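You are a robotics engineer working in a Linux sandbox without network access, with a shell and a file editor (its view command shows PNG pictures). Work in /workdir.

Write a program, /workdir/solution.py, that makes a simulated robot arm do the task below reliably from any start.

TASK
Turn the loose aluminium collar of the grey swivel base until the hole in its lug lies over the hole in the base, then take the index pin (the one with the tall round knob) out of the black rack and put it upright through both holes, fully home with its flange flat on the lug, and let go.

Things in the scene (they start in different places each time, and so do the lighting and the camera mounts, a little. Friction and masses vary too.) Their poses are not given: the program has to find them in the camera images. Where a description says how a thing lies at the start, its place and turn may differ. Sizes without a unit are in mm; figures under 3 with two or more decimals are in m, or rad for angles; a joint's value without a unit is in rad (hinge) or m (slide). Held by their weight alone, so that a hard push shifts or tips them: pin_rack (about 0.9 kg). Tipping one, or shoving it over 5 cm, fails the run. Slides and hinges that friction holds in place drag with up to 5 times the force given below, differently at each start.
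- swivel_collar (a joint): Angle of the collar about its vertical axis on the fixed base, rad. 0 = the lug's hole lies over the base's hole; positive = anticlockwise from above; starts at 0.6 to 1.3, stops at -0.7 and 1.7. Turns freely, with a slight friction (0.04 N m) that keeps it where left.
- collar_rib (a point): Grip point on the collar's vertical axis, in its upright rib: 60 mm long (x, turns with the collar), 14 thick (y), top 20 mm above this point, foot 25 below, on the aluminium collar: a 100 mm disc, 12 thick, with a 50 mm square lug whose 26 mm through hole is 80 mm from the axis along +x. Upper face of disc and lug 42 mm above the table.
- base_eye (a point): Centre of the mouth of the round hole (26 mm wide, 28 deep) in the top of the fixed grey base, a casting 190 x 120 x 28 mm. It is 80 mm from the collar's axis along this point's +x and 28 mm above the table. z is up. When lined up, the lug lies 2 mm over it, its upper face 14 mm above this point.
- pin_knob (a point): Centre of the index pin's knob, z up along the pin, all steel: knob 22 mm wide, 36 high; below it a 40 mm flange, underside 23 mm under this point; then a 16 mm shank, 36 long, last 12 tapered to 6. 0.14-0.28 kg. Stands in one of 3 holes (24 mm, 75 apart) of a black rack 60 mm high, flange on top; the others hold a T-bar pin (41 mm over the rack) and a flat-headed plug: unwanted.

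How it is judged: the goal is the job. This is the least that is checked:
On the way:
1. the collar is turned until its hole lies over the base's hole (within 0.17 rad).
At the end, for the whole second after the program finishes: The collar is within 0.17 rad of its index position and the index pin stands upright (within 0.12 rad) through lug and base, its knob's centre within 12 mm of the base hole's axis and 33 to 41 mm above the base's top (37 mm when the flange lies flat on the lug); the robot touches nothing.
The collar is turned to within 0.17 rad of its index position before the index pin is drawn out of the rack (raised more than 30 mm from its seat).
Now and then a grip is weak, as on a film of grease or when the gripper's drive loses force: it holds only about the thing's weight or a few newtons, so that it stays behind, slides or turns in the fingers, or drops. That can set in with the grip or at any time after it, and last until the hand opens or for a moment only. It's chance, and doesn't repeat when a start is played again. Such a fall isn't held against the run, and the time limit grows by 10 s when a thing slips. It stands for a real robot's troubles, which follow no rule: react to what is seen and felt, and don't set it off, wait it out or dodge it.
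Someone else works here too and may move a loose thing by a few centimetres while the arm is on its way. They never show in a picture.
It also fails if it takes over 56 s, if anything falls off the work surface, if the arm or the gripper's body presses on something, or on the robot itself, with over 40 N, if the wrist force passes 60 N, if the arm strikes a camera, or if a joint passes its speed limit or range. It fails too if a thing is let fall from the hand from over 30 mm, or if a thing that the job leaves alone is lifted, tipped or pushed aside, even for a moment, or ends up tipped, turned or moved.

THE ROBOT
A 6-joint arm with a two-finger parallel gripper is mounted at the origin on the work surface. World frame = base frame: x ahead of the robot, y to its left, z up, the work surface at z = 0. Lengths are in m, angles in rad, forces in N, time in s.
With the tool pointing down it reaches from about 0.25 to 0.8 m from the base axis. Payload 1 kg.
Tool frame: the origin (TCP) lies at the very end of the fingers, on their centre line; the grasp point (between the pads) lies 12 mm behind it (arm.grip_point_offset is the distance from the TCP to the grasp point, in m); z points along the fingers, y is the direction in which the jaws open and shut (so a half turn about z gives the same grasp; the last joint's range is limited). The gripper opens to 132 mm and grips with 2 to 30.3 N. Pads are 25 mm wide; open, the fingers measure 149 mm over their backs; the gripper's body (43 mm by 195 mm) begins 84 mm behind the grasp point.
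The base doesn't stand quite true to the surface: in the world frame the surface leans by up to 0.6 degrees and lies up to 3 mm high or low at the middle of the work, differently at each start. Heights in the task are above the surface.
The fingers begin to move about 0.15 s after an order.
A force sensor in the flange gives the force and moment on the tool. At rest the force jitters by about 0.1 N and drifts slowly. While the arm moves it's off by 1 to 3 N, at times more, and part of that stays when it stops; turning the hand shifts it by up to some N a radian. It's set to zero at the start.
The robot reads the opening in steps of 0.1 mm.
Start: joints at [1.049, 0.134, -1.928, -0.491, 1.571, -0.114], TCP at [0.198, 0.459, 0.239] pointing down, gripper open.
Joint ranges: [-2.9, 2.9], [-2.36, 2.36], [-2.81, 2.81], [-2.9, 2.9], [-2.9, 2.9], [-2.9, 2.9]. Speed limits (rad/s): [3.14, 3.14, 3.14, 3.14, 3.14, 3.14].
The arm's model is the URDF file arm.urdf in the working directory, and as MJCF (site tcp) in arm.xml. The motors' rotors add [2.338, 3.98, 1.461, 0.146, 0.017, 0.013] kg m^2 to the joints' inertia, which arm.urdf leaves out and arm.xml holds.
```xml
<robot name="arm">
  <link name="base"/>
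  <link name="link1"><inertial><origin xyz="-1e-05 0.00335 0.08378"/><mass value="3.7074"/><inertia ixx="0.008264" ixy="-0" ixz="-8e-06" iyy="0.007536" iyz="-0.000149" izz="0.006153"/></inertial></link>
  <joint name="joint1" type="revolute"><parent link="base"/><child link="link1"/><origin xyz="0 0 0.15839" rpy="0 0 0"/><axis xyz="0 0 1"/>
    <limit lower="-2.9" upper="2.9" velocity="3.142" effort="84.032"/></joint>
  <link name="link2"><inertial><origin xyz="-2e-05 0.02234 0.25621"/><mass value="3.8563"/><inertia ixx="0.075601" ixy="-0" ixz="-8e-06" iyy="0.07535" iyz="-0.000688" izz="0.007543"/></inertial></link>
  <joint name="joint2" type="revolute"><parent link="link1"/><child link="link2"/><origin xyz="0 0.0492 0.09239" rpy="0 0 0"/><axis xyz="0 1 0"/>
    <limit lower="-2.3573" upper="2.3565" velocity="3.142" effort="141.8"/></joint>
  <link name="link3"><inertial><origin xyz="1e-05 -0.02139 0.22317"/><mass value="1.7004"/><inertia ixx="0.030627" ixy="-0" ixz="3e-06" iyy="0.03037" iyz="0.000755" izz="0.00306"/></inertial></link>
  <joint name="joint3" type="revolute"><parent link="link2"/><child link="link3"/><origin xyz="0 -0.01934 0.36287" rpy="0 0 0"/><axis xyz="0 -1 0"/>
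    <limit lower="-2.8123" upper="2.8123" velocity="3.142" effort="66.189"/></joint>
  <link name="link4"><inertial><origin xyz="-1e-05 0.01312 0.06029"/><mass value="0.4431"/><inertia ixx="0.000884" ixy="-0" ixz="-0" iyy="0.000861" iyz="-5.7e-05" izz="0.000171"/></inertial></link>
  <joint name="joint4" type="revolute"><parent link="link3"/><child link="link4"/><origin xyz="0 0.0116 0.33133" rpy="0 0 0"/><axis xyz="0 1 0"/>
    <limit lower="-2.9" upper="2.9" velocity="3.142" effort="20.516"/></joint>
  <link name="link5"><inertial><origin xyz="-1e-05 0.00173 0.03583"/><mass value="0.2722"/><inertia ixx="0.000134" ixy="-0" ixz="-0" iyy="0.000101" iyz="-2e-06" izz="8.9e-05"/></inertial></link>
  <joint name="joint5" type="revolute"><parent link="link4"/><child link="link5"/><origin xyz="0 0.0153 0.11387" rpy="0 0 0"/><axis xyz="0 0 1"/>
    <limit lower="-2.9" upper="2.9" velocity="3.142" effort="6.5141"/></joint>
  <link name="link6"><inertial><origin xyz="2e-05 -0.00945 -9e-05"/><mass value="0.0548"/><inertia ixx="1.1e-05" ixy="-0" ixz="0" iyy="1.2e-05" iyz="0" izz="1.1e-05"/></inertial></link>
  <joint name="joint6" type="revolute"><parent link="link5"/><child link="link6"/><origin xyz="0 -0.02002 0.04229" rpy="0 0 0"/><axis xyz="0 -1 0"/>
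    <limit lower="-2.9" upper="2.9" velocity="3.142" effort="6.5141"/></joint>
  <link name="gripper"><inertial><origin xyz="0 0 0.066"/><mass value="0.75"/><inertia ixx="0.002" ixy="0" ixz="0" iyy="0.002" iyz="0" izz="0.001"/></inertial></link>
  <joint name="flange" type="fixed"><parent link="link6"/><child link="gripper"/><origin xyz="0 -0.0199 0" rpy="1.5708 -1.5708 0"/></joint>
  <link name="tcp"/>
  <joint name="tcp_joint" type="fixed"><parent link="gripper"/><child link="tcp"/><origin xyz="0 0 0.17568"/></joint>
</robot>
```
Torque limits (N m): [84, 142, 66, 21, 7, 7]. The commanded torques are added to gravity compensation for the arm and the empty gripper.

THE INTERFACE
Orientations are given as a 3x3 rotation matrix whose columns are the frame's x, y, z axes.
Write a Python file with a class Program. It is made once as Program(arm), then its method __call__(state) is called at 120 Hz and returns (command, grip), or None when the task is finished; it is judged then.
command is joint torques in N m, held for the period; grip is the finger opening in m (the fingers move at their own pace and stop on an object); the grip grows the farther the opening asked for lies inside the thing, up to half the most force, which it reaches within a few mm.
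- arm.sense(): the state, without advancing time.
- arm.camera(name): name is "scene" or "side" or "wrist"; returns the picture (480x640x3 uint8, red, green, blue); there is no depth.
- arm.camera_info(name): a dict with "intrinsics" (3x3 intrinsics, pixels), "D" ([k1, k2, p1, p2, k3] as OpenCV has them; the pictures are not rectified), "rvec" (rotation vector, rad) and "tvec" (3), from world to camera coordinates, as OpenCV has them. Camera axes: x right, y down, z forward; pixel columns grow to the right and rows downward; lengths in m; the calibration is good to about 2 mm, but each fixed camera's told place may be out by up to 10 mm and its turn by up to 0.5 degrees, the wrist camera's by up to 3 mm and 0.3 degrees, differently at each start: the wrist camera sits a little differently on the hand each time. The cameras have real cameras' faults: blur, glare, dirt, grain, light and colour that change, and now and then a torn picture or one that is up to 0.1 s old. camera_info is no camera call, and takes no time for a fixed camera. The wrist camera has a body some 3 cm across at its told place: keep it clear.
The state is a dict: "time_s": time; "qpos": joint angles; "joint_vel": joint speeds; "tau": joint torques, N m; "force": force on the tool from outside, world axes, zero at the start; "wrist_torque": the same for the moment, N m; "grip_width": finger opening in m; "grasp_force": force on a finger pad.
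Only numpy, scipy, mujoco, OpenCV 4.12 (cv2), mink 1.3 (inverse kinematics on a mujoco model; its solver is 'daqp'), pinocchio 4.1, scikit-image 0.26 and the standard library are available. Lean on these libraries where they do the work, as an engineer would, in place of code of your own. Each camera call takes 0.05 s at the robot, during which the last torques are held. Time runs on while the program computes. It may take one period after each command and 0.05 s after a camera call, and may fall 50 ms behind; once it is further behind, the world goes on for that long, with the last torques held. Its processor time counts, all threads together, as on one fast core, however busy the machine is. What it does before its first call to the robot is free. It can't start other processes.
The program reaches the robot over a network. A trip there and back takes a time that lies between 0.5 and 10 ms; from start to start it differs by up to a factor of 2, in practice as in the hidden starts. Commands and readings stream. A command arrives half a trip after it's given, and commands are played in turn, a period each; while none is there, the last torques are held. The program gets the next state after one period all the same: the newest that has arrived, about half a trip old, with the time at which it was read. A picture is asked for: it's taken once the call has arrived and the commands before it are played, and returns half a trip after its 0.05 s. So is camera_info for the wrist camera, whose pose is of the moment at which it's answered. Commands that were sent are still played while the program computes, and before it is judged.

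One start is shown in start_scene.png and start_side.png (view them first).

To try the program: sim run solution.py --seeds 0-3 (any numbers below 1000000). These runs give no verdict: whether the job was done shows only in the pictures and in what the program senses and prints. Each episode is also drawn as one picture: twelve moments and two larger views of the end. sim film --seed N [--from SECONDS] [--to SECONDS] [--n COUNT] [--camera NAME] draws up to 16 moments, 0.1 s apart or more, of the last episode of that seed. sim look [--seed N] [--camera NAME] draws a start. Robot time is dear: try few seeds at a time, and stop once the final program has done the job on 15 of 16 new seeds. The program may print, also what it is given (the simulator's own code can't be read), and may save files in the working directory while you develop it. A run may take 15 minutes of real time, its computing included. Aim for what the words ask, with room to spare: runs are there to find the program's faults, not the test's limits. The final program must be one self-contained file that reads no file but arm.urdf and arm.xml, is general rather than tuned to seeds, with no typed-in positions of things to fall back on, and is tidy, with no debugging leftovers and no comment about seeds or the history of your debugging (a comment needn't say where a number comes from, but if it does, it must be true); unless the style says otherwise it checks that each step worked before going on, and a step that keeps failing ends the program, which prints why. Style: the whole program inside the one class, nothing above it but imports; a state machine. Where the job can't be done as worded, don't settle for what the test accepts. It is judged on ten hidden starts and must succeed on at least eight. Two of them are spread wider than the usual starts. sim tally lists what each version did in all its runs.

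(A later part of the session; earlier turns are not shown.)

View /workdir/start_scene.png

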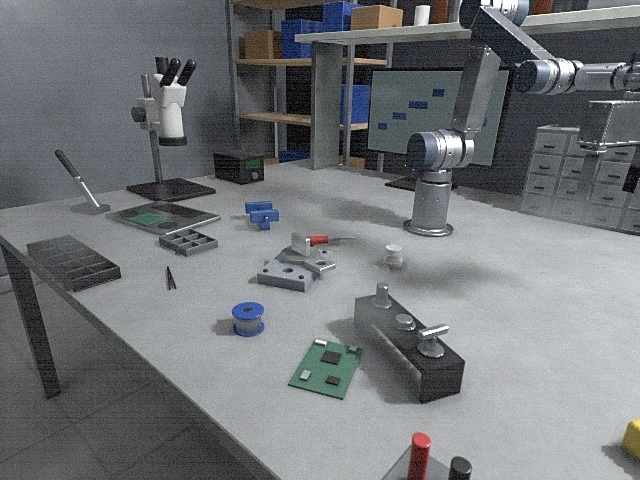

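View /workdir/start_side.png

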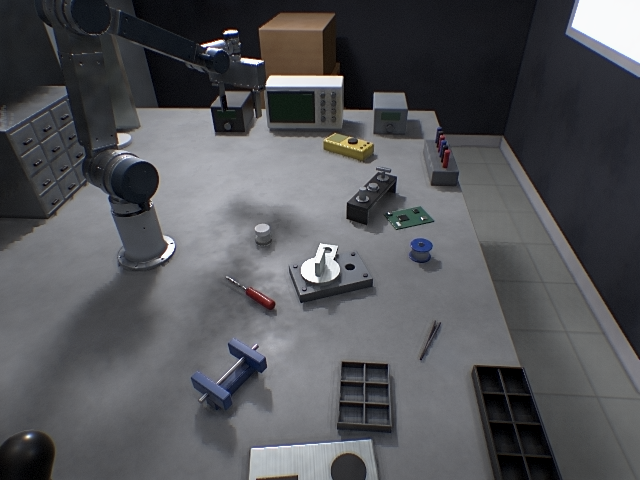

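```bash
cd /workdir; cat > solution.py <<'E'
import cv2
import mink
import mujoco
import numpy as np
from scipy import fft
from scipy.optimize import least_squares
from scipy.spatial.transform import Rotation


class Program:
    """Turns the swivel's collar to its index position and locks it with the index pin.

    A state machine: each state is a generator that yields once per control period and returns
    the name of the next state. Things are located by fitting edge models to wrist camera
    pictures. A hand pose is (x, y, z, yaw, pitch) of the TCP; the jaw axis is always level.
    """

    DT = 1 / 120
    MAX_TRIES = 5

    # Joint servo
    BANDWIDTH = np.array([22, 22, 22, 24, 26, 28])
    COULOMB = np.array([4.1, 7.4, 3.3, 0.82, 0.30, 0.30])
    VISCOUS = np.array([3.1, 3.7, 1.8, 0.28, 0.24, 0.24])
    LAG = 0.012

    # Sizes, m. The pin's frame is at its knob's centre, the others' at table level.
    EYE_RADIUS = 0.080
    LUG_TOP = 0.042
    RIB_GRIP = 0.067
    RIB_WIDTH = 0.014
    RACK_TOP = 0.060
    RACK_SLOTS = (-0.075, 0.0, 0.075)
    KNOB_WIDTH = 0.022
    FLANGE_DROP = 0.023
    TIP_DROP = 0.059
    PIN_MASS = 0.2
    OPEN = 0.130

    # Part models, mm: ("box", x0, x1, y0, y1, z0, z1), ("round", x, y, z0, z1, r0, r1)
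    # and ("hole", x, y, z, r).
    PARTS = {
        "base": [("box", -70, 120, -60, 60, 0, 28), ("hole", 80, 0, 28, 13),
                 ("hole", -56, -46, 31, 6), ("hole", -56, 46, 31, 6),
                 ("hole", 106, -46, 31, 6), ("hole", 106, 46, 31, 6)],
        "collar": [("round", 0, 0, 30, 42, 50, 50), ("box", 40, 105, -25, 25, 30, 42),
                   ("hole", 80, 0, 42, 13), ("box", -30, 30, -7, 7, 42, 87)],
        "rack": [("box", -112, 112, -34, 34, 50, 60), ("box", -112, -104, -34, 34, 0, 50),
                 ("box", 104, 112, -34, 34, 0, 50)],
        "flanges": [("hole", -75, 0, 65, 20), ("hole", 0, 0, 65, 20), ("hole", 75, 0, 65, 20)],
        "pin": [("round", 0, 0, -18, 18, 11, 11), ("round", 0, 0, -23, -18, 20, 20),
                ("round", 0, 0, -47, -23, 8, 8), ("round", 0, 0, -59, -47, 3, 8)],
        "palm": [("box", -24, 24, -100, 100, -170, -93)],
        "left": [("box", -14, 14, -1, 10, -95, 1)],
        "right": [("box", -14, 14, -10, 1, -95, 1)],
    }
    SEEN = 0.35  # least edge score (0 to 1) for a model to count as found

    def __init__(self, arm):
        self.arm = arm
        self.model = mujoco.MjModel.from_xml_path("arm.xml")
        self.model.opt.gravity[:] = 0
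        self.data = mujoco.MjData(self.model)
        self.ik = mink.Configuration(self.model)
        self.ik_task = mink.FrameTask("tcp", "site", position_cost=1.0, orientation_cost=0.3)
        self.build_parts()

        self.now = arm.sense()
        info = arm.camera_info("wrist")
        hand = self.hand_frame()
        self.intrinsics, self.distortion = np.array(info["intrinsics"]), np.array(info["D"])
        self.mount = np.linalg.inv(
            self.frame(info["tvec"], Rotation.from_rotvec(info["rvec"]).as_matrix()) @ hand)

        self.q_goal = np.array(self.now["qpos"])
        self.v_goal, self.a_goal, self.integral = np.zeros((3, 6))
        self.pose = np.r_[hand[:3, 3], np.arctan2(hand[1, 0], hand[0, 0]), 0.0]
        self.grip = self.OPEN
        self.resting = False
        self.force = np.zeros(3)
        self.force_zero = np.zeros(3)

        self.swivel = None  # x, y, z, yaw of the base
        self.angle = None  # of the collar on the base
        self.rack = None  # x, y, z, yaw
        self.votes = np.zeros(3)  # evidence for the index pin in each slot of the rack
        self.in_hand = None  # x, z, pitch of the pin in the hand, while it is held

        self.tries = {}
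        self.trouble = ""
        self.enter("survey")

    # ------------------------------------------------------------------ state machine

    def __call__(self, state):
        self.now = state
        self.force += 0.3 * (state["force"] - self.force)
        while self.state not in ("done", "failed"):
            try:
                next(self.step)
                return self.servo(), self.grip
            except StopIteration as end:
                self.enter(end.value)
        print("Done: the pin is home." if self.state == "done" else f"Giving up: {self.trouble}.")
        return None

    def enter(self, state):
        self.tries[state] = self.tries.get(state, 0) + 1
        self.state = "failed" if self.tries[state] > self.MAX_TRIES else state
        if self.state not in ("done", "failed"):
            self.step = getattr(self, "state_" + state)()

    def setback(self, trouble, state):
        self.trouble = trouble
        print(f"{self.now['time_s']:.1f} s, {self.state}: {trouble}")
        return state

    def state_survey(self):
        """Find the swivel and the rack from high over the middle of the arm's reach."""
        bearing = (0.0, -0.35, 0.35, -0.7, 0.7)[self.tries["survey"] - 1]
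        yield from self.move([0.46 * np.cos(bearing), 0.46 * np.sin(bearing), 0.36, bearing, 0])
        view = yield from self.look()
        if self.swivel is None:
            self.find_swivel(view)
        if self.rack is None:
            self.find_rack(view)
        if self.swivel is None or self.rack is None:
            return self.setback(f"the {'swivel' if self.swivel is None else 'rack'} is not in sight", "survey")
        return "measure_swivel"

    def state_measure_swivel(self):
        """Two close views a quarter turn apart fix the swivel and the camera's true mount."""
        yaw = self.rib_yaw()
        across = yaw - np.copysign(np.pi / 2, yaw - self.bearing(self.swivel))
        centre = self.swivel_frame() @ [0.03, 0, 0, 1]
        views, angles = [], []
        for pose in (self.camera_over(centre, 0.14, across), self.over_rib()):
            yield from self.move(pose)
            view = yield from self.look()
            if not self.find_swivel(view, near=self.swivel):
                self.swivel = None
                return self.setback("the swivel is not where it was seen", "survey")
            views.append(view)
            angles.append(self.angle)
        x, _ = self.fit(views, lambda x, k: self.swivel_parts(x[:4], x[4 + k]), np.r_[self.swivel, angles],
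                        [0.01, 0.01, 0.005, 0.1, 0.1, 0.1], calibrate=True)
        self.swivel, self.angle = x[:4], x[5]
        return "turn_collar"

    def state_turn_collar(self):
        self.grip = 0.08
        above = self.over_rib()
        yield from self.move(above)
        yield from self.tare()
        grasp = np.r_[above[:2], self.swivel[2] + self.RIB_GRIP - self.arm.grip_point_offset, above[3:]]
        if not (yield from self.move(grasp, speed=0.1, max_force=12)):
            return self.setback("the way down to the rib is blocked", "check_collar")
        yield from self.tare()
        yield from self.jaws(0.0, comply=True)
        if abs(self.now["grip_width"] - self.RIB_WIDTH) > 0.005:
            return self.setback("the rib is not flat between the fingers", "check_collar")
        yield from self.move(self.pose - [0, 0, 0, self.angle, 0], spin=0.7, comply=True)
        yield from self.wait(0.15, comply=True)
        return "check_collar"

    def state_check_collar(self):
        yield from self.jaws(self.OPEN, enough=0.05)
        yield from self.rise(self.swivel[2] + 0.13)
        for _ in range(3):
            if self.measure_collar((yield from self.look())):
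                break
        else:
            return self.setback("the collar can't be made out", "measure_swivel")
        if abs(self.angle) > 0.035:
            return self.setback(f"the collar is {self.angle:.2f} rad off its index position", "turn_collar")
        return "identify_pin"

    def state_identify_pin(self):
        """View the rack from either side until one slot clearly holds the tall round knob."""
        self.grip = self.OPEN
        yield from self.rise(self.rack[2] + 0.15)
        side = 0.05 * (-1) ** self.tries["identify_pin"]
        spot = self.upright(self.rack) @ [0, side, 0, 1]
        yield from self.move(self.camera_over(spot, 0.16, self.jaw_yaw(self.rack[3], spot)))
        view = yield from self.look()
        if not self.find_rack(view, near=self.rack):
            self.rack = None
            return self.setback("the rack is not where it was seen", "survey")
        second, best = np.sort(self.votes)[1:]
        if best - second < 0.2:
            return self.setback("the index pin can't be told from the others", "identify_pin")
        return "grasp_pin"

    def state_grasp_pin(self):
        """Close in on the knob, looking again at each stop in case the rack has been moved."""
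        self.grip = 0.1
        slot = np.argmax(self.votes)
        knob = self.slot_knob(slot)
        for height in (0.05, 0.0):
            pose = np.r_[knob + [0, 0, height + 0.002 - self.arm.grip_point_offset],
                         self.jaw_yaw(self.rack[3], knob), 0]
            yield from self.tare()
            if not (yield from self.move(pose, speed=0.25 if height else 0.1, max_force=None if height else 8)):
                yield from self.rise(knob[2] + 0.05)
                return self.setback("the way down to the knob is blocked", "identify_pin")
            view = yield from self.look()
            if height and (not self.find_rack(view, near=self.rack) or np.argmax(self.votes) != slot):
                return self.setback("the rack looks different from close by", "identify_pin")
            seen, score = self.fit_standing_pin(view, self.slot_knob(slot), self.rack_parts(self.rack, False))
            if score < self.SEEN or np.linalg.norm(seen[:2] - knob[:2]) > (0.012 if height else 0.005):
                yield from self.rise(knob[2] + 0.04)
                return self.setback("the pin is not where it was seen", "grasp_pin")
            knob = seen
        yield from self.move(np.r_[knob[:2], self.pose[2:]])
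        yield from self.tare()
        yield from self.jaws(0.0, comply=True)
        if not self.holding():
            yield from self.jaws(0.1)
            yield from self.rise(knob[2] + 0.05)
            return self.setback("the fingers did not close on the knob", "identify_pin")
        self.in_hand = np.array([0, self.pose[2] - knob[2], 0.0])
        return "lift_pin"

    def state_lift_pin(self):
        yield from self.move(self.pose + [0, 0, 0.06, 0, 0], speed=0.1, comply=True)
        if not (yield from self.check_grip()):
            return self.setback("the pin slipped out of the fingers", "failed")
        return "carry_pin"

    def state_carry_pin(self):
        eye = self.eye()
        height = self.rack[2] + self.RACK_TOP + 0.041 + 0.025 + self.TIP_DROP
        yaw = self.jaw_yaw(self.swivel[3], eye)
        yield from self.rise(self.pose_for_pin([0, 0, height], yaw)[2])
        yield from self.move(self.pose_for_pin(np.r_[eye[:2], height], yaw))
        if not (yield from self.check_grip()):
            return self.setback("the pin slipped out of the fingers", "failed")
        return "insert_pin"

    def state_insert_pin(self):
        home, yaw = self.eye() + [0, 0, self.FLANGE_DROP], self.pose[3]
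        yield from self.move(self.pose_for_pin(home + [0, 0, 0.055], yaw))
        if not (yield from self.check_grip()):
            return self.setback("the pin slipped out of the fingers", "failed")
        yield from self.move(self.pose_for_pin(home + [0, 0, 0.05], yaw))
        yield from self.tare()
        seated = self.pose_for_pin(home, yaw)
        if (yield from self.move(seated + [0, 0, 0.008, 0, 0], speed=0.05, max_force=7, comply=True)):
            yield from self.move(self.pose - [0, 0, 0.013, 0, 0], speed=0.012, max_force=4.5, comply=True)
        if self.pose[2] > seated[2] + 0.007:
            return self.setback("the pin does not go into the holes", "insert_pin")
        return "release"

    def state_release(self):
        yield from self.jaws(0.08, enough=0.06)
        self.in_hand = None
        yield from self.rise(self.swivel[2] + 0.12)
        view = yield from self.look()
        home = self.eye() + [0, 0, self.FLANGE_DROP]
        seen, score = self.fit_standing_pin(view, home, self.swivel_parts(self.swivel, self.angle))
        if score < self.SEEN or np.linalg.norm(seen - home) > 0.008:
            return self.setback("the pin is not seen at home", "failed")
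        return "done"

    # ------------------------------------------------------------------ geometry

    @staticmethod
    def frame(position, rotation=np.eye(3)):
        T = np.eye(4)
        T[:3, :3], T[:3, 3] = rotation, np.ravel(position)
        return T

    def upright(self, pose):
        """Frame for x, y, z and, if given, a yaw and then a pitch."""
        yaw, pitch = np.r_[pose[3:], 0, 0][:2]
        c, s, cp, sp = np.cos(yaw), np.sin(yaw), np.cos(pitch), np.sin(pitch)
        return self.frame(pose[:3], [[c * cp, -s, c * sp], [s * cp, c, s * sp], [-sp, 0, cp]])

    def tool_frame(self, pose):
        return self.upright(pose) * [1, -1, -1, 1]

    def hand_frame(self):
        self.data.qpos[:] = self.now["qpos"]
        mujoco.mj_kinematics(self.model, self.data)
        return self.frame(self.data.site_xpos[0], self.data.site_xmat[0].reshape(3, 3))

    @staticmethod
    def bearing(point):
        return np.arctan2(point[1], point[0])

    def jaw_yaw(self, heading, point):
        """Of the two hand yaws along a heading, the nearer one that the last joint can reach."""
        options = heading + np.pi * np.arange(-3, 4)
        options = options[abs(options - self.bearing(point)) < 2.3]
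        return options[np.argmin(abs(options - self.pose[3]))]

    def rib_yaw(self):
        midway = self.swivel[3] + self.angle / 2
        return midway - np.pi * np.round((midway - self.bearing(self.swivel)) / np.pi) + self.angle / 2

    def over_rib(self):
        return np.r_[self.swivel[:2], self.swivel[2] + 0.13, self.rib_yaw(), 0]

    def camera_over(self, point, height, yaw):
        ahead = 0.7 * self.mount[0, 3]
        return np.r_[point[:3] + [-ahead * np.cos(yaw), -ahead * np.sin(yaw), height], yaw, 0]

    def swivel_frame(self):
        return self.upright(self.swivel)

    def eye(self):
        """Midway between the lug's hole and the base's, at the lug's upper face."""
        return (self.upright(self.swivel + [0, 0, 0, self.angle / 2]) @ [self.EYE_RADIUS, 0, self.LUG_TOP, 1])[:3]

    def slot_knob(self, slot):
        return (self.upright(self.rack) @ [self.RACK_SLOTS[slot], 0, self.RACK_TOP + self.FLANGE_DROP, 1])[:3]

    def pin_in_tool(self, in_hand):
        return np.diag([1, -1, -1, 1]) @ self.upright([in_hand[0], 0, -in_hand[1], 0, in_hand[2]])

    def pose_for_pin(self, knob, yaw):
        """The hand pose that holds the pin upright with its knob at the given point."""
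        hand = self.upright(np.r_[knob, yaw]) @ np.linalg.inv(self.pin_in_tool(self.in_hand))
        return np.r_[hand[:3, 3], yaw, -self.in_hand[2]]

    # ------------------------------------------------------------------ motion

    def servo(self):
        """Computed torque with friction compensation. At rest the joints' friction holds the arm."""
        m, d = self.model, self.data
        d.qpos[:], d.qvel[:] = self.now["qpos"], self.v_goal
        mujoco.mj_forward(m, d)
        jacobian = np.zeros((3, 6))
        mujoco.mj_jacSite(m, d, jacobian, None, 0)
        torque = jacobian[2] * 9.81 * self.PIN_MASS * (self.in_hand is not None)
        if self.resting:
            self.integral[:] = 0
            return torque
        w = self.BANDWIDTH
        error = self.q_goal - self.LAG * self.v_goal - self.now["qpos"]
        limit = 0.5 * self.COULOMB
        inertial, stiff = np.zeros((2, 6))
        mujoco.mj_mulM(m, d, stiff, w * w * error)
        mujoco.mj_mulM(m, d, inertial, self.a_goal + 1.6 * w * (self.v_goal - self.now["joint_vel"]))
        self.integral = np.clip(self.integral + 4 * self.DT * stiff, -limit, limit)
        friction = 0.85 * self.COULOMB * np.tanh((self.v_goal + 10 * error) / 0.015) + self.VISCOUS * self.v_goal
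        return torque + stiff + inertial + self.integral + friction + d.qfrc_bias

    def solve(self, pose, q, rounds):
        self.ik.update(q)
        self.ik_task.set_target(mink.SE3.from_matrix(self.tool_frame(pose)))
        for _ in range(rounds):
            self.ik.integrate_inplace(mink.solve_ik(self.ik, [self.ik_task], 1.0, "daqp", damping=1e-6), 1.0)
        return self.ik.q

    def joint_path(self, start, goal, q):
        path = [q]
        for pose in np.linspace(start, goal, 9)[1:]:
            path.append(self.solve(pose, path[-1], 3))
        return np.array(path)

    def track(self, pose):
        q = self.solve(pose, self.q_goal, 1)
        v = np.clip((q - self.q_goal) / self.DT, -2.6, 2.6)
        self.a_goal = np.clip((v - self.v_goal) / self.DT, -12, 12)
        self.pose, self.q_goal, self.v_goal, self.resting = pose, self.q_goal + v * self.DT, v, False

    def give_way(self):
        """One period's sideways yield to the force on the fingers."""
        push = (self.force - self.force_zero)[:2]
        size = np.linalg.norm(push) + 1e-9
        return np.r_[push / size * np.clip(5e-4 * (size - 4), 0, 0.015) * self.DT, 0, 0, 0]

    def move(self, goal, speed=0.3, spin=1.1, max_force=None, comply=False):
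        """Straight minimum-jerk move at the given mean speeds; False if a push from below stops it."""
        start, goal = self.pose.copy(), np.array(goal, float)
        distance = np.linalg.norm((goal - start)[:3])
        sweep = 8 * abs(np.diff(self.joint_path(start, goal, self.q_goal), axis=0)).max()
        duration = max(distance / speed, sweep / spin, np.sqrt(3 * distance), np.sqrt(0.8 * sweep), 0.1)
        shift = np.zeros(5)
        for u in np.linspace(0, 1, int(duration / self.DT) + 2)[1:]:
            if comply:
                shift += self.give_way()
            self.track(start + shift + (goal - start) * u ** 3 * (10 - 15 * u + 6 * u * u))
            yield
            if max_force and self.force[2] - self.force_zero[2] > max_force:
                self.pose[2] = self.hand_frame()[2, 3]
                self.q_goal, self.v_goal = self.solve(self.pose, self.q_goal, 2), np.zeros(6)
                yield from self.wait(0.05)
                return False
        return True

    def rise(self, height):
        if self.pose[2] < height - 0.002:
            yield from self.move(np.r_[self.pose[:2], height, self.pose[3:]])

    def wait(self, seconds, comply=False):
        for _ in range(round(seconds / self.DT)):
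            self.track(self.pose + self.give_way() * comply)
            yield

    def tare(self):
        yield from self.wait(0.1)
        self.force_zero = self.force.copy()

    def jaws(self, opening, enough=np.inf, comply=False):
        """Order an opening and wait until the fingers stop or are open wide enough."""
        self.grip = opening
        yield from self.wait(0.25, comply)
        for _ in range(40):
            before = self.now["grip_width"]
            yield from self.wait(0.075, comply)
            if abs(self.now["grip_width"] - before) < 3e-4 or self.now["grip_width"] > enough:
                break

    def holding(self):
        return abs(self.now["grip_width"] - self.KNOB_WIDTH) < 0.004

    def check_grip(self):
        """Is the pin still between the fingers? If so, update how it lies there."""
        for _ in range(2):
            view = yield from self.look()
            if not self.holding():
                return False
            def place(x, _):
                return {"pin": view["hand"] @ self.pin_in_tool(x)}
            starts = [self.in_hand + [0, slide, 0] for slide in (0, 0.008, 0.016)]
            x, score = max((self.fit([view], place, s, [0.003, 0.005, 0.1]) for s in starts), key=lambda f: f[1])
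            if score > self.SEEN:
                self.in_hand = x
                return True
        return True

    # ------------------------------------------------------------------ edge models

    def build_parts(self):
        """Sample the parts' sharp edges, and put their solids in a scene for testing what is hidden."""
        self.sharp_edges, bodies = {}, ""
        for name, shapes in self.PARTS.items():
            edges, geoms = [], ""
            for kind, *size in shapes:
                size = np.array(size) / 1000
                if kind == "box":
                    low, high = size[0::2], size[1::2]
                    corners = [np.where(pick, high, low) for pick in np.ndindex(2, 2, 2)]
                    edges += [self.line(a, b) for a in corners for b in corners
                              if np.sum(a != b) == 1 and np.sum(b - a) > 0]
                    geoms += '<geom type="box" pos="%f %f %f" size="%f %f %f"/>' % (*(low + high) / 2, *(high - low) / 2)
                elif kind == "round":
                    x, y, z0, z1, r0, r1 = size
                    edges += [self.circle(x, y, z0, r0), self.circle(x, y, z1, r1)]
                    geoms += f'<geom type="cylinder" fromto="{x} {y} {z0} {x} {y} {z1}" size="{min(r0, r1)}"/>'
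                else:
                    edges.append(self.circle(*size))
            self.sharp_edges[name] = np.vstack(edges)
            bodies += f'<body name="{name}" mocap="true">{geoms}</body>'
        self.scene = mujoco.MjModel.from_xml_string(f"<mujoco><worldbody>{bodies}</worldbody></mujoco>")
        self.scene_data = mujoco.MjData(self.scene)

    @staticmethod
    def line(a, b, spacing=0.005):
        """Rows of (point, tangent) along a line."""
        length = np.linalg.norm(b - a)
        count = max(1, round(length / spacing))
        return np.c_[a + np.outer((np.arange(count) + 0.5) / count, b - a), np.tile((b - a) / length, (count, 1))]

    @staticmethod
    def circle(x, y, z, radius):
        turn = np.linspace(0, 2 * np.pi, int(np.clip(2500 * radius, 8, 64)), endpoint=False)
        c, s = np.cos(turn), np.sin(turn)
        return np.c_[x + radius * c, y + radius * s, z + 0 * c, -s, c, 0 * c]

    def visible_edges(self, parts, lens, blockers):
        """For each placed part, the edge samples (in its own frame) that can be seen from the lens."""
        scene, data = self.scene, self.scene_data
        data.mocap_pos[:] = [0, 0, -10]
        for name, T in {**blockers, **parts}.items():
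            index = scene.body(name).mocapid[0]
            data.mocap_pos[index] = T[:3, 3]
            mujoco.mju_mat2Quat(data.mocap_quat[index], T[:3, :3].flatten())
        mujoco.mj_kinematics(scene, data)
        found = {}
        for name, T in parts.items():
            edges = [self.sharp_edges[name]]
            local = (lens - T[:3, 3]) @ T[:3, :3]
            for kind, *size in self.PARTS[name]:
                if kind == "round":
                    x, y, z0, z1, r0, r1 = np.array(size) / 1000
                    away = np.hypot(local[0] - x, local[1] - y)
                    for side in (-1, 1) if away > 1.5 * r1 else ():
                        turn = self.bearing(local[:2] - [x, y]) + side * np.arccos(r1 / away)
                        c, s = np.cos(turn), np.sin(turn)
                        edges.append(self.line(np.r_[x + r0 * c, y + r0 * s, z0], np.r_[x + r1 * c, y + r1 * s, z1], 0.003))
            edges = np.vstack(edges)
            rays = edges[:, :3] @ T[:3, :3].T + T[:3, 3] - lens
            reach = np.linalg.norm(rays, axis=1)
            geom, hit = np.zeros(len(rays), np.int32), np.zeros(len(rays))
            mujoco.mj_multiRay(scene, data, lens, (rays / reach[:, None]).ravel(), None, 1, -1, geom, hit, None, len(rays), 50.0)
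            found[name] = edges[(hit < 0) | (hit > reach - 0.0015)]
        return found

    def swivel_parts(self, base, angle):
        return {"base": self.upright(base), "collar": self.upright(base + [0, 0, 0, angle])}

    def rack_parts(self, rack, flanges=True):
        return dict.fromkeys(("rack", "flanges")[:1 + flanges], self.upright(rack))

    # ------------------------------------------------------------------ vision

    def look(self):
        """Stand still for longer than a picture can be old, then take one."""
        yield from self.wait(0.1)
        self.resting = True
        for _ in range(6):
            yield
        return self.make_view(self.arm.camera("wrist"), self.hand_frame(), self.now["grip_width"])

    def make_view(self, picture, hand, opening):
        if self.distortion.any():
            picture = cv2.undistort(picture, self.intrinsics, self.distortion)
        image = np.sqrt(picture.astype(np.float32) + 10)
        blockers = {"palm": hand, "left": hand @ self.frame([0, opening / 2, 0]),
                    "right": hand @ self.frame([0, -opening / 2, 0])}
        field, strength = self.edge_field(image, 0.8)
        return {"image": image, "hand": hand, "blockers": blockers, "field": field, "strength": strength}

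    @staticmethod
    def edge_field(image, blur):
        """Edge direction as (cos, sin) of twice its angle, so that light-dark and dark-light look alike.

        The vector's length is near 1 on any edge that stands out from the grain, however faint.
        """
        image = cv2.GaussianBlur(image, (0, 0), blur)
        gx, gy = cv2.Sobel(image, -1, 1, 0), cv2.Sobel(image, -1, 0, 1)
        xx, yy, xy = (cv2.transform(p, np.ones((1, 3))) for p in (gx * gx, gy * gy, gx * gy))
        energy = xx + yy
        sample = energy[::5, ::5]
        floor = 6 * np.median(sample[sample > 1e-6]) + 0.3
        return np.dstack([xx - yy, 2 * xy]) / (energy + floor)[..., None], np.sqrt(np.sqrt(energy / floor))

    def projection(self, view, shift=(0, 0)):
        camera = view["hand"] @ self.frame([*shift, 0]) @ self.mount
        return self.intrinsics @ np.linalg.inv(camera)[:3]

    @staticmethod
    def project(matrix, points):
        pixels = points @ matrix[:, :3].T + matrix[:, 3]
        return pixels[:, :2] / np.maximum(pixels[:, 2:], 1e-3)

    def outline(self, view, parts, others=None, shift=(0, 0)):
        """Per part: the visible model points, their pixels, and the edge normals in the picture."""
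        lens = (view["hand"] @ self.mount)[:3, 3].copy()
        matrix = self.projection(view, shift)
        result = {}
        for name, edges in self.visible_edges(parts, lens, {**view["blockers"], **(others or {})}).items():
            pixels = self.project(matrix @ parts[name], edges[:, :3])
            along = self.project(matrix @ parts[name], edges[:, :3] + 1e-3 * edges[:, 3:]) - pixels
            length = np.linalg.norm(along, axis=1)
            keep = (length > 0.25 * length.max(initial=0)) & np.all((pixels > 4) & (pixels < [635, 475]), axis=1)
            result[name] = edges[keep, :3], pixels[keep], along[keep, ::-1] * [1, -1] / length[keep, None]
        return result

    @staticmethod
    def across_edges(view, pixels, normals, offsets):
        """How well the picture's edges agree in direction, and how strong they are, along each normal."""
        grid = (pixels[:, None] + normals[:, None] * offsets[:, None]).astype(np.float32)
        field = cv2.remap(view["field"], grid, None, cv2.INTER_LINEAR)
        nx, ny = normals[:, :1], normals[:, 1:]
        agreement = field[..., 0] * (nx * nx - ny * ny) + field[..., 1] * 2 * nx * ny
        return agreement, cv2.remap(view["strength"], grid, None, cv2.INTER_CUBIC)

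    def score(self, view, parts, others=None):
        """The mean edge agreement over the parts' visible outline."""
        _, pixels, normals = map(np.vstack, zip(*self.outline(view, parts, others).values()))
        if len(pixels) < 20:
            return 0.0
        agreement = self.across_edges(view, pixels, normals, np.zeros(1))[0]
        return float(np.mean(agreement * abs(agreement) ** 2))

    def fit(self, views, place, start, spread, others=None, calibrate=False, reaches=(6, 4, 2.5)):
        """Fit the parts, placed by place(x, view number), to the pictures' edges. Returns x and its score.

        With calibrate, the camera's sideways offset on the hand is fitted too, and kept.
        """
        count = len(start)
        prior = np.r_[start, [0, 0] * calibrate]
        spread = np.r_[spread, [0.003, 0.003] * calibrate]
        x = prior.copy()
        for reach in reaches:
            offsets = np.arange(-reach, reach + 0.1, 0.25)
            matches = []
            for k, view in enumerate(views):
                for name, (points, pixels, normals) in self.outline(view, place(x[:count], k), others, np.r_[x[count:], 0, 0][:2]).items():
                    if len(points):
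                        agreement, strength = self.across_edges(view, pixels, normals, offsets)
                        response = np.maximum(agreement, 0) ** 2 * strength
                        peak = (response > np.roll(response, 1, 1)) & (response >= np.roll(response, -1, 1))
                        peak[:, [0, -1]] = False
                        best = np.argmax(response * peak * np.exp(-(offsets / reach) ** 2), axis=1)
                        weight = (np.maximum(agreement, 0) * peak)[np.arange(len(best)), best]
                        matches.append((k, name, points, pixels + normals * offsets[best, None], normals * weight[:, None]))

            def residuals(step):
                y = x + step * spread
                matrices = [self.projection(view, np.r_[y[count:], 0, 0][:2]) for view in views]
                placed = [place(y[:count], k) for k in range(len(views))]
                misses = [np.sum((self.project(matrices[k] @ placed[k][name], points) - targets) * normals, axis=1)
                          for k, name, points, targets, normals in matches]
                return np.concatenate(misses + [np.repeat((y - prior) / spread / 3, 18)])

            x = x + spread * least_squares(residuals, np.zeros(len(x)), loss="cauchy", f_scale=reach / 4, max_nfev=5).x
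        if calibrate:
            self.mount = self.frame([*x[count:], 0]) @ self.mount
        x = x[:count]
        return x, np.mean([self.score(view, place(x, k), others) for k, view in enumerate(views)])

    def sweep(self, view, parts, height, band, centre, cells, cell, yaws):
        """Correlate the parts' top view with the picture laid out on a level plane.

        Returns the scores by yaw, row and column, and the map from (column, row, 1) to (x, y).
        """
        to_world = np.array([[cell, 0, centre[0] - cell * cells / 2], [0, cell, centre[1] - cell * cells / 2]])
        warp = self.projection(view) @ np.vstack([to_world, [0, 0, height], [0, 0, 1]])
        smooth = cv2.GaussianBlur(view["image"], (0, 0), 0.4 * cell * self.intrinsics[0, 0] / (view["hand"][2, 3] - self.mount[2, 3]))
        plan = cv2.warpPerspective(smooth, warp, (cells, cells), flags=cv2.INTER_LINEAR | cv2.WARP_INVERSE_MAP,
                                   borderMode=cv2.BORDER_REPLICATE)
        field = cv2.GaussianBlur(self.edge_field(plan, 0.6)[0], (0, 0), 0.6)
        spectrum = fft.fft2(field[..., 0] + 1j * field[..., 1])
        edges = np.vstack([np.c_[e[:, :3] @ parts[n][:3, :3].T + parts[n][:3, 3], e[:, 3:] @ parts[n][:3, :3].T]
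                           for n, e in self.visible_edges(parts, np.array([0, 0, 3.0]), {}).items()])
        edges = edges[(abs(edges[:, 2] - height) < band) & (abs(edges[:, 5]) < 0.7)]
        points, tangents = edges[:, 0] + 1j * edges[:, 1], edges[:, 3] + 1j * edges[:, 4]
        scores = np.empty((len(yaws), cells, cells), np.float32)
        for k, turn in enumerate(np.exp(1j * yaws)):
            template = np.zeros((cells, cells), np.complex64)
            at = np.round(points * turn / cell)
            np.add.at(template, (at.imag.astype(int), at.real.astype(int)), -(tangents * turn) ** 2 / len(at))
            scores[k] = fft.ifft2(spectrum * fft.fft2(template).conj()).real
        return scores, to_world

    @staticmethod
    def peaks(scores, count):
        """The best (yaw index, row, column) at separate places."""
        best = scores.max(axis=0)
        for _ in range(count):
            row, column = np.unravel_index(best.argmax(), best.shape)
            yield scores[:, row, column].argmax(), row, column
            cv2.circle(best, (int(column), int(row)), 5, -1, -1)

    def search_area(self, view, near):
        return (view["hand"][:2, 3], 320, 0.0033) if near is None else (near[:2], 160, 0.003)

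    def find_swivel(self, view, near=None):
        area, yaws = self.search_area(view, near), np.linspace(-np.pi, np.pi, 96, endpoint=False)
        collar, to_world = self.sweep(view, {"collar": np.eye(4)}, self.LUG_TOP, 0.002, *area, yaws)
        fits = []
        for k, row, column in self.peaks(collar, 3):
            place = np.r_[to_world @ [column, row, 1], 0]
            angle = max(np.arange(-0.7, 1.7, 0.04), key=lambda a: self.score(
                view, {"base": self.upright(np.r_[place, yaws[k] - a])}, {"collar": self.upright(np.r_[place, yaws[k]])}))
            fits.append(self.fit([view], lambda x, _: self.swivel_parts(x[:4], x[4]), np.r_[place, yaws[k] - angle, angle],
                                 [0.01, 0.01, 0.003, 0.1, 0.1]))
        x, score = max(fits, key=lambda f: f[1])
        if score > self.SEEN:
            self.swivel, self.angle = x[:4], x[4]
        return score > self.SEEN

    def measure_collar(self, view):
        angle = max(np.arange(-0.7, 1.7, 0.025), key=lambda a: self.score(
            view, {"collar": self.upright(self.swivel + [0, 0, 0, a])}))
        x, score = self.fit([view], lambda x, _: self.swivel_parts(x[:4], x[4]), np.r_[self.swivel, angle],
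                            [0.002, 0.002, 0.002, 0.002, 0.1])
        if score > self.SEEN:
            self.angle = x[4]
        return score > self.SEEN

    def find_rack(self, view, near=None):
        """Locate the rack, and add this view's evidence on which slot holds the index pin."""
        yaws = np.linspace(-np.pi / 2, np.pi / 2, 52, endpoint=False) + (0 if near is None else near[3])
        scores, to_world = self.sweep(view, self.rack_parts(np.zeros(4)), self.RACK_TOP + 0.002, 0.004,
                                      *self.search_area(view, near), yaws)
        x, score = max((self.fit([view], lambda x, _: self.rack_parts(x), np.r_[to_world @ [column, row, 1], 0, yaws[k]],
                                 [0.01, 0.01, 0.003, 0.1]) for k, row, column in self.peaks(scores, 3)), key=lambda f: f[1])
        if score < self.SEEN:
            return False
        self.rack = x
        if near is None:
            self.votes[:] = 0
        knobs = np.array([self.fit_standing_pin(view, self.slot_knob(slot), self.rack_parts(x, False))[1] for slot in range(3)])
        self.votes += knobs
        return True

    def fit_standing_pin(self, view, knob, others):
        return self.fit([view], lambda x, _: {"pin": self.upright(x)}, knob, [0.005, 0.005, 0.001], others)
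E
cat > dev/off.py <<'E'
import pickle,glob,sys,numpy as np,cv2,time
sys.path.insert(0,'/workdir')
from solution import Program
np.set_printoptions(precision=4,suppress=True,linewidth=160)
class Fake:
    grip_point_offset=.0115
    def __init__(s,q,info): s.q=q; s.info=info
    def sense(s): return dict(qpos=s.q,time_s=0,grip_width=.13)
    def camera_info(s,n): return s.info
def draw(P,pic,view,parts,others=None,im=None,S=2,col=(0,0,255)):
    if im is None: im=cv2.resize(pic[...,::-1],None,fx=S,fy=S,interpolation=cv2.INTER_CUBIC)
    for n,(p,px,nn) in P.outline(view,parts,others).items():
        for u in px: cv2.circle(im,tuple(int(round(a)) for a in ((u+.5)*S-.5)*4),4,col,-1,cv2.LINE_AA,2)
    return im
E
cat > dev/t1.py <<'E'
from off import *
out=[]
for f in sorted(glob.glob('data/a_*')):
    pics,log=pickle.load(open(f,'rb')); P=Program(Fake(pics[2][3],pics[2][2]))
    of=P.fit
    def fit(*a,**k):
        r=of(*a,**k); print('    ',r[0],round(r[1],2)); return r
    P.fit=fit
    for i,(n,im,ci,q,t) in enumerate(pics[2:]):
        print(i,Program(Fake(q,ci)).mount[:3,3]); P.now=dict(qpos=q); t0=time.process_time(); v=P.make_view(im,P.hand_frame(),.132); parts={}
        if i<3: P.find_swivel(v,P.swivel); parts.update(P.swivel_parts(P.swivel,P.angle))
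        if i in(0,3,4): P.find_rack(v,P.rack); parts.update(P.rack_parts(P.rack,False)); parts['pin']=P.upright(P.slot_knob(P.votes.argmax()))
        print('t',time.process_time()-t0)
        if i in(0,2,3): out.append(draw(P,im,v,parts)[:800,200:1100])
cv2.imwrite('m.png',np.vstack([np.hstack(out[:3]),np.hstack(out[3:])]))
E
OMP_NUM_THREADS=1 python3 dev/t1.py
```

View /workdir/m.png

```text
0 [ 0.0671 -0.0029 -0.1568]
     [ 0.5033 -0.1018  0.0004 -0.3856  0.6839] 0.6
     [ 0.5008 -0.0912  0.0009 -0.1895  0.358 ] 0.2
     [ 0.5969 -0.158  -0.0101  1.6543  0.1176] 0.14
     [0.4529 0.2156 0.0084 1.428 ] 0.6
     [0.4421 0.1415 0.0071 1.4343] 0.34
     [ 0.7945  0.0373  0.0003 -0.0491] 0.17
     [0.442  0.1412 0.0913] 0.5
     [0.453  0.216  0.0914] 0.34
     [0.4636 0.2903 0.0914] 0.56
t 1.248649708
1 [ 0.0671 -0.0029 -0.1568]
     [ 0.5031 -0.1016  0.0028 -0.3869  0.6871] 0.62
     [ 0.5917 -0.1563 -0.0028  0.1246  1.5825] 0.12
     [ 0.5018 -0.0914 -0.001  -0.4904  0.6659] 0.16
t 0.4879670479999998
2 [ 0.0671 -0.0029 -0.1568]
     [ 0.5045 -0.1039  0.0026 -0.3848  0.686 ] 0.57
     [ 0.5984 -0.1583 -0.0043  1.1431  0.6135] 0.11
     [ 0.3569 -0.2192 -0.0003 -0.2868  1.5426] 0.13
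t 0.5334688979999997
3 [ 0.0671 -0.0029 -0.1568]
     [0.455  0.2131 0.0064 1.4245] 0.6
     [0.3771 0.0997 0.0006 0.5156] 0.19
     [0.4439 0.1388 0.0057 1.4194] 0.48
     [0.4437 0.1384 0.0894] 0.5
     [0.4547 0.2127 0.0893] 0.35
     [0.4656 0.2874 0.089 ] 0.71
t 0.3493425850000005
4 [ 0.0671 -0.0029 -0.1568]
     [0.4535 0.2156 0.0062 1.4265] 0.58
     [0.4428 0.1413 0.0062 1.4246] 0.4
     [0.4643 0.2895 0.0069 1.4291] 0.31
     [0.4427 0.1414 0.0889] 0.41
     [0.4533 0.2154 0.0892] 0.44
     [0.4638 0.2899 0.0891] 0.62
t 0.3518710169999997
0 [ 0.0671 -0.0029 -0.1568]
     [ 0.5956 -0.1084 -0.0016  0.3613  0.9391] 0.58
     [ 0.6116 -0.1113 -0.0086  0.4431  1.0407] 0.15
     [ 0.583  -0.1025 -0.0003  0.5492  0.5794] 0.18
     [0.4349 0.3008 0.0019 1.4623] 0.6
     [0.4432 0.3751 0.002  1.4549] 0.33
     [0.4266 0.2265 0.0013 1.468 ] 0.32
     [0.4273 0.2263 0.0848] 0.7
     [0.4351 0.301  0.0849] 0.38
     [0.443  0.3784 0.085 ] 0.29
t 1.2683947460000002
1 [ 0.0671 -0.0029 -0.1568]
     [ 0.5952 -0.1086 -0.0011  0.3611  0.9338] 0.6
     [ 0.5819 -0.1046  0.0021  0.5239  0.6093] 0.2
     [ 0.6863 -0.0707  0.0009  1.3564  1.2772] 0.22
t 0.5764015170000008
2 [ 0.0671 -0.0029 -0.1568]
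     [ 0.5945 -0.1123 -0.0016  0.3628  0.9397] 0.57
     [ 0.5813 -0.108   0.0009  0.497   0.6422] 0.15
     [ 0.6084 -0.116  -0.0017  0.5417  0.9284] 0.1
t 0.5724432449999997
3 [ 0.0671 -0.0029 -0.1568]
     [0.4347 0.2961 0.002  1.4616] 0.59
     [0.4427 0.371  0.0009 1.4561] 0.42
     [0.4262 0.2217 0.0008 1.4646] 0.31
     [0.4261 0.2216 0.0838] 0.77
     [0.4345 0.2964 0.0846] 0.45
     [0.4433 0.3708 0.085 ] 0.63
t 0.38619340300000005
4 [ 0.0671 -0.0029 -0.1568]
     [0.4363 0.3004 0.0022 1.467 ] 0.63
     [0.428  0.2263 0.0012 1.4801] 0.36
     [0.3486 0.4511 0.0002 1.532 ] -0.05
     [0.4273 0.2261 0.0847] 0.75
     [0.4359 0.301  0.0851] 0.45
     [0.4448 0.3732 0.0851] 0.32
t 0.42562012900000035
```

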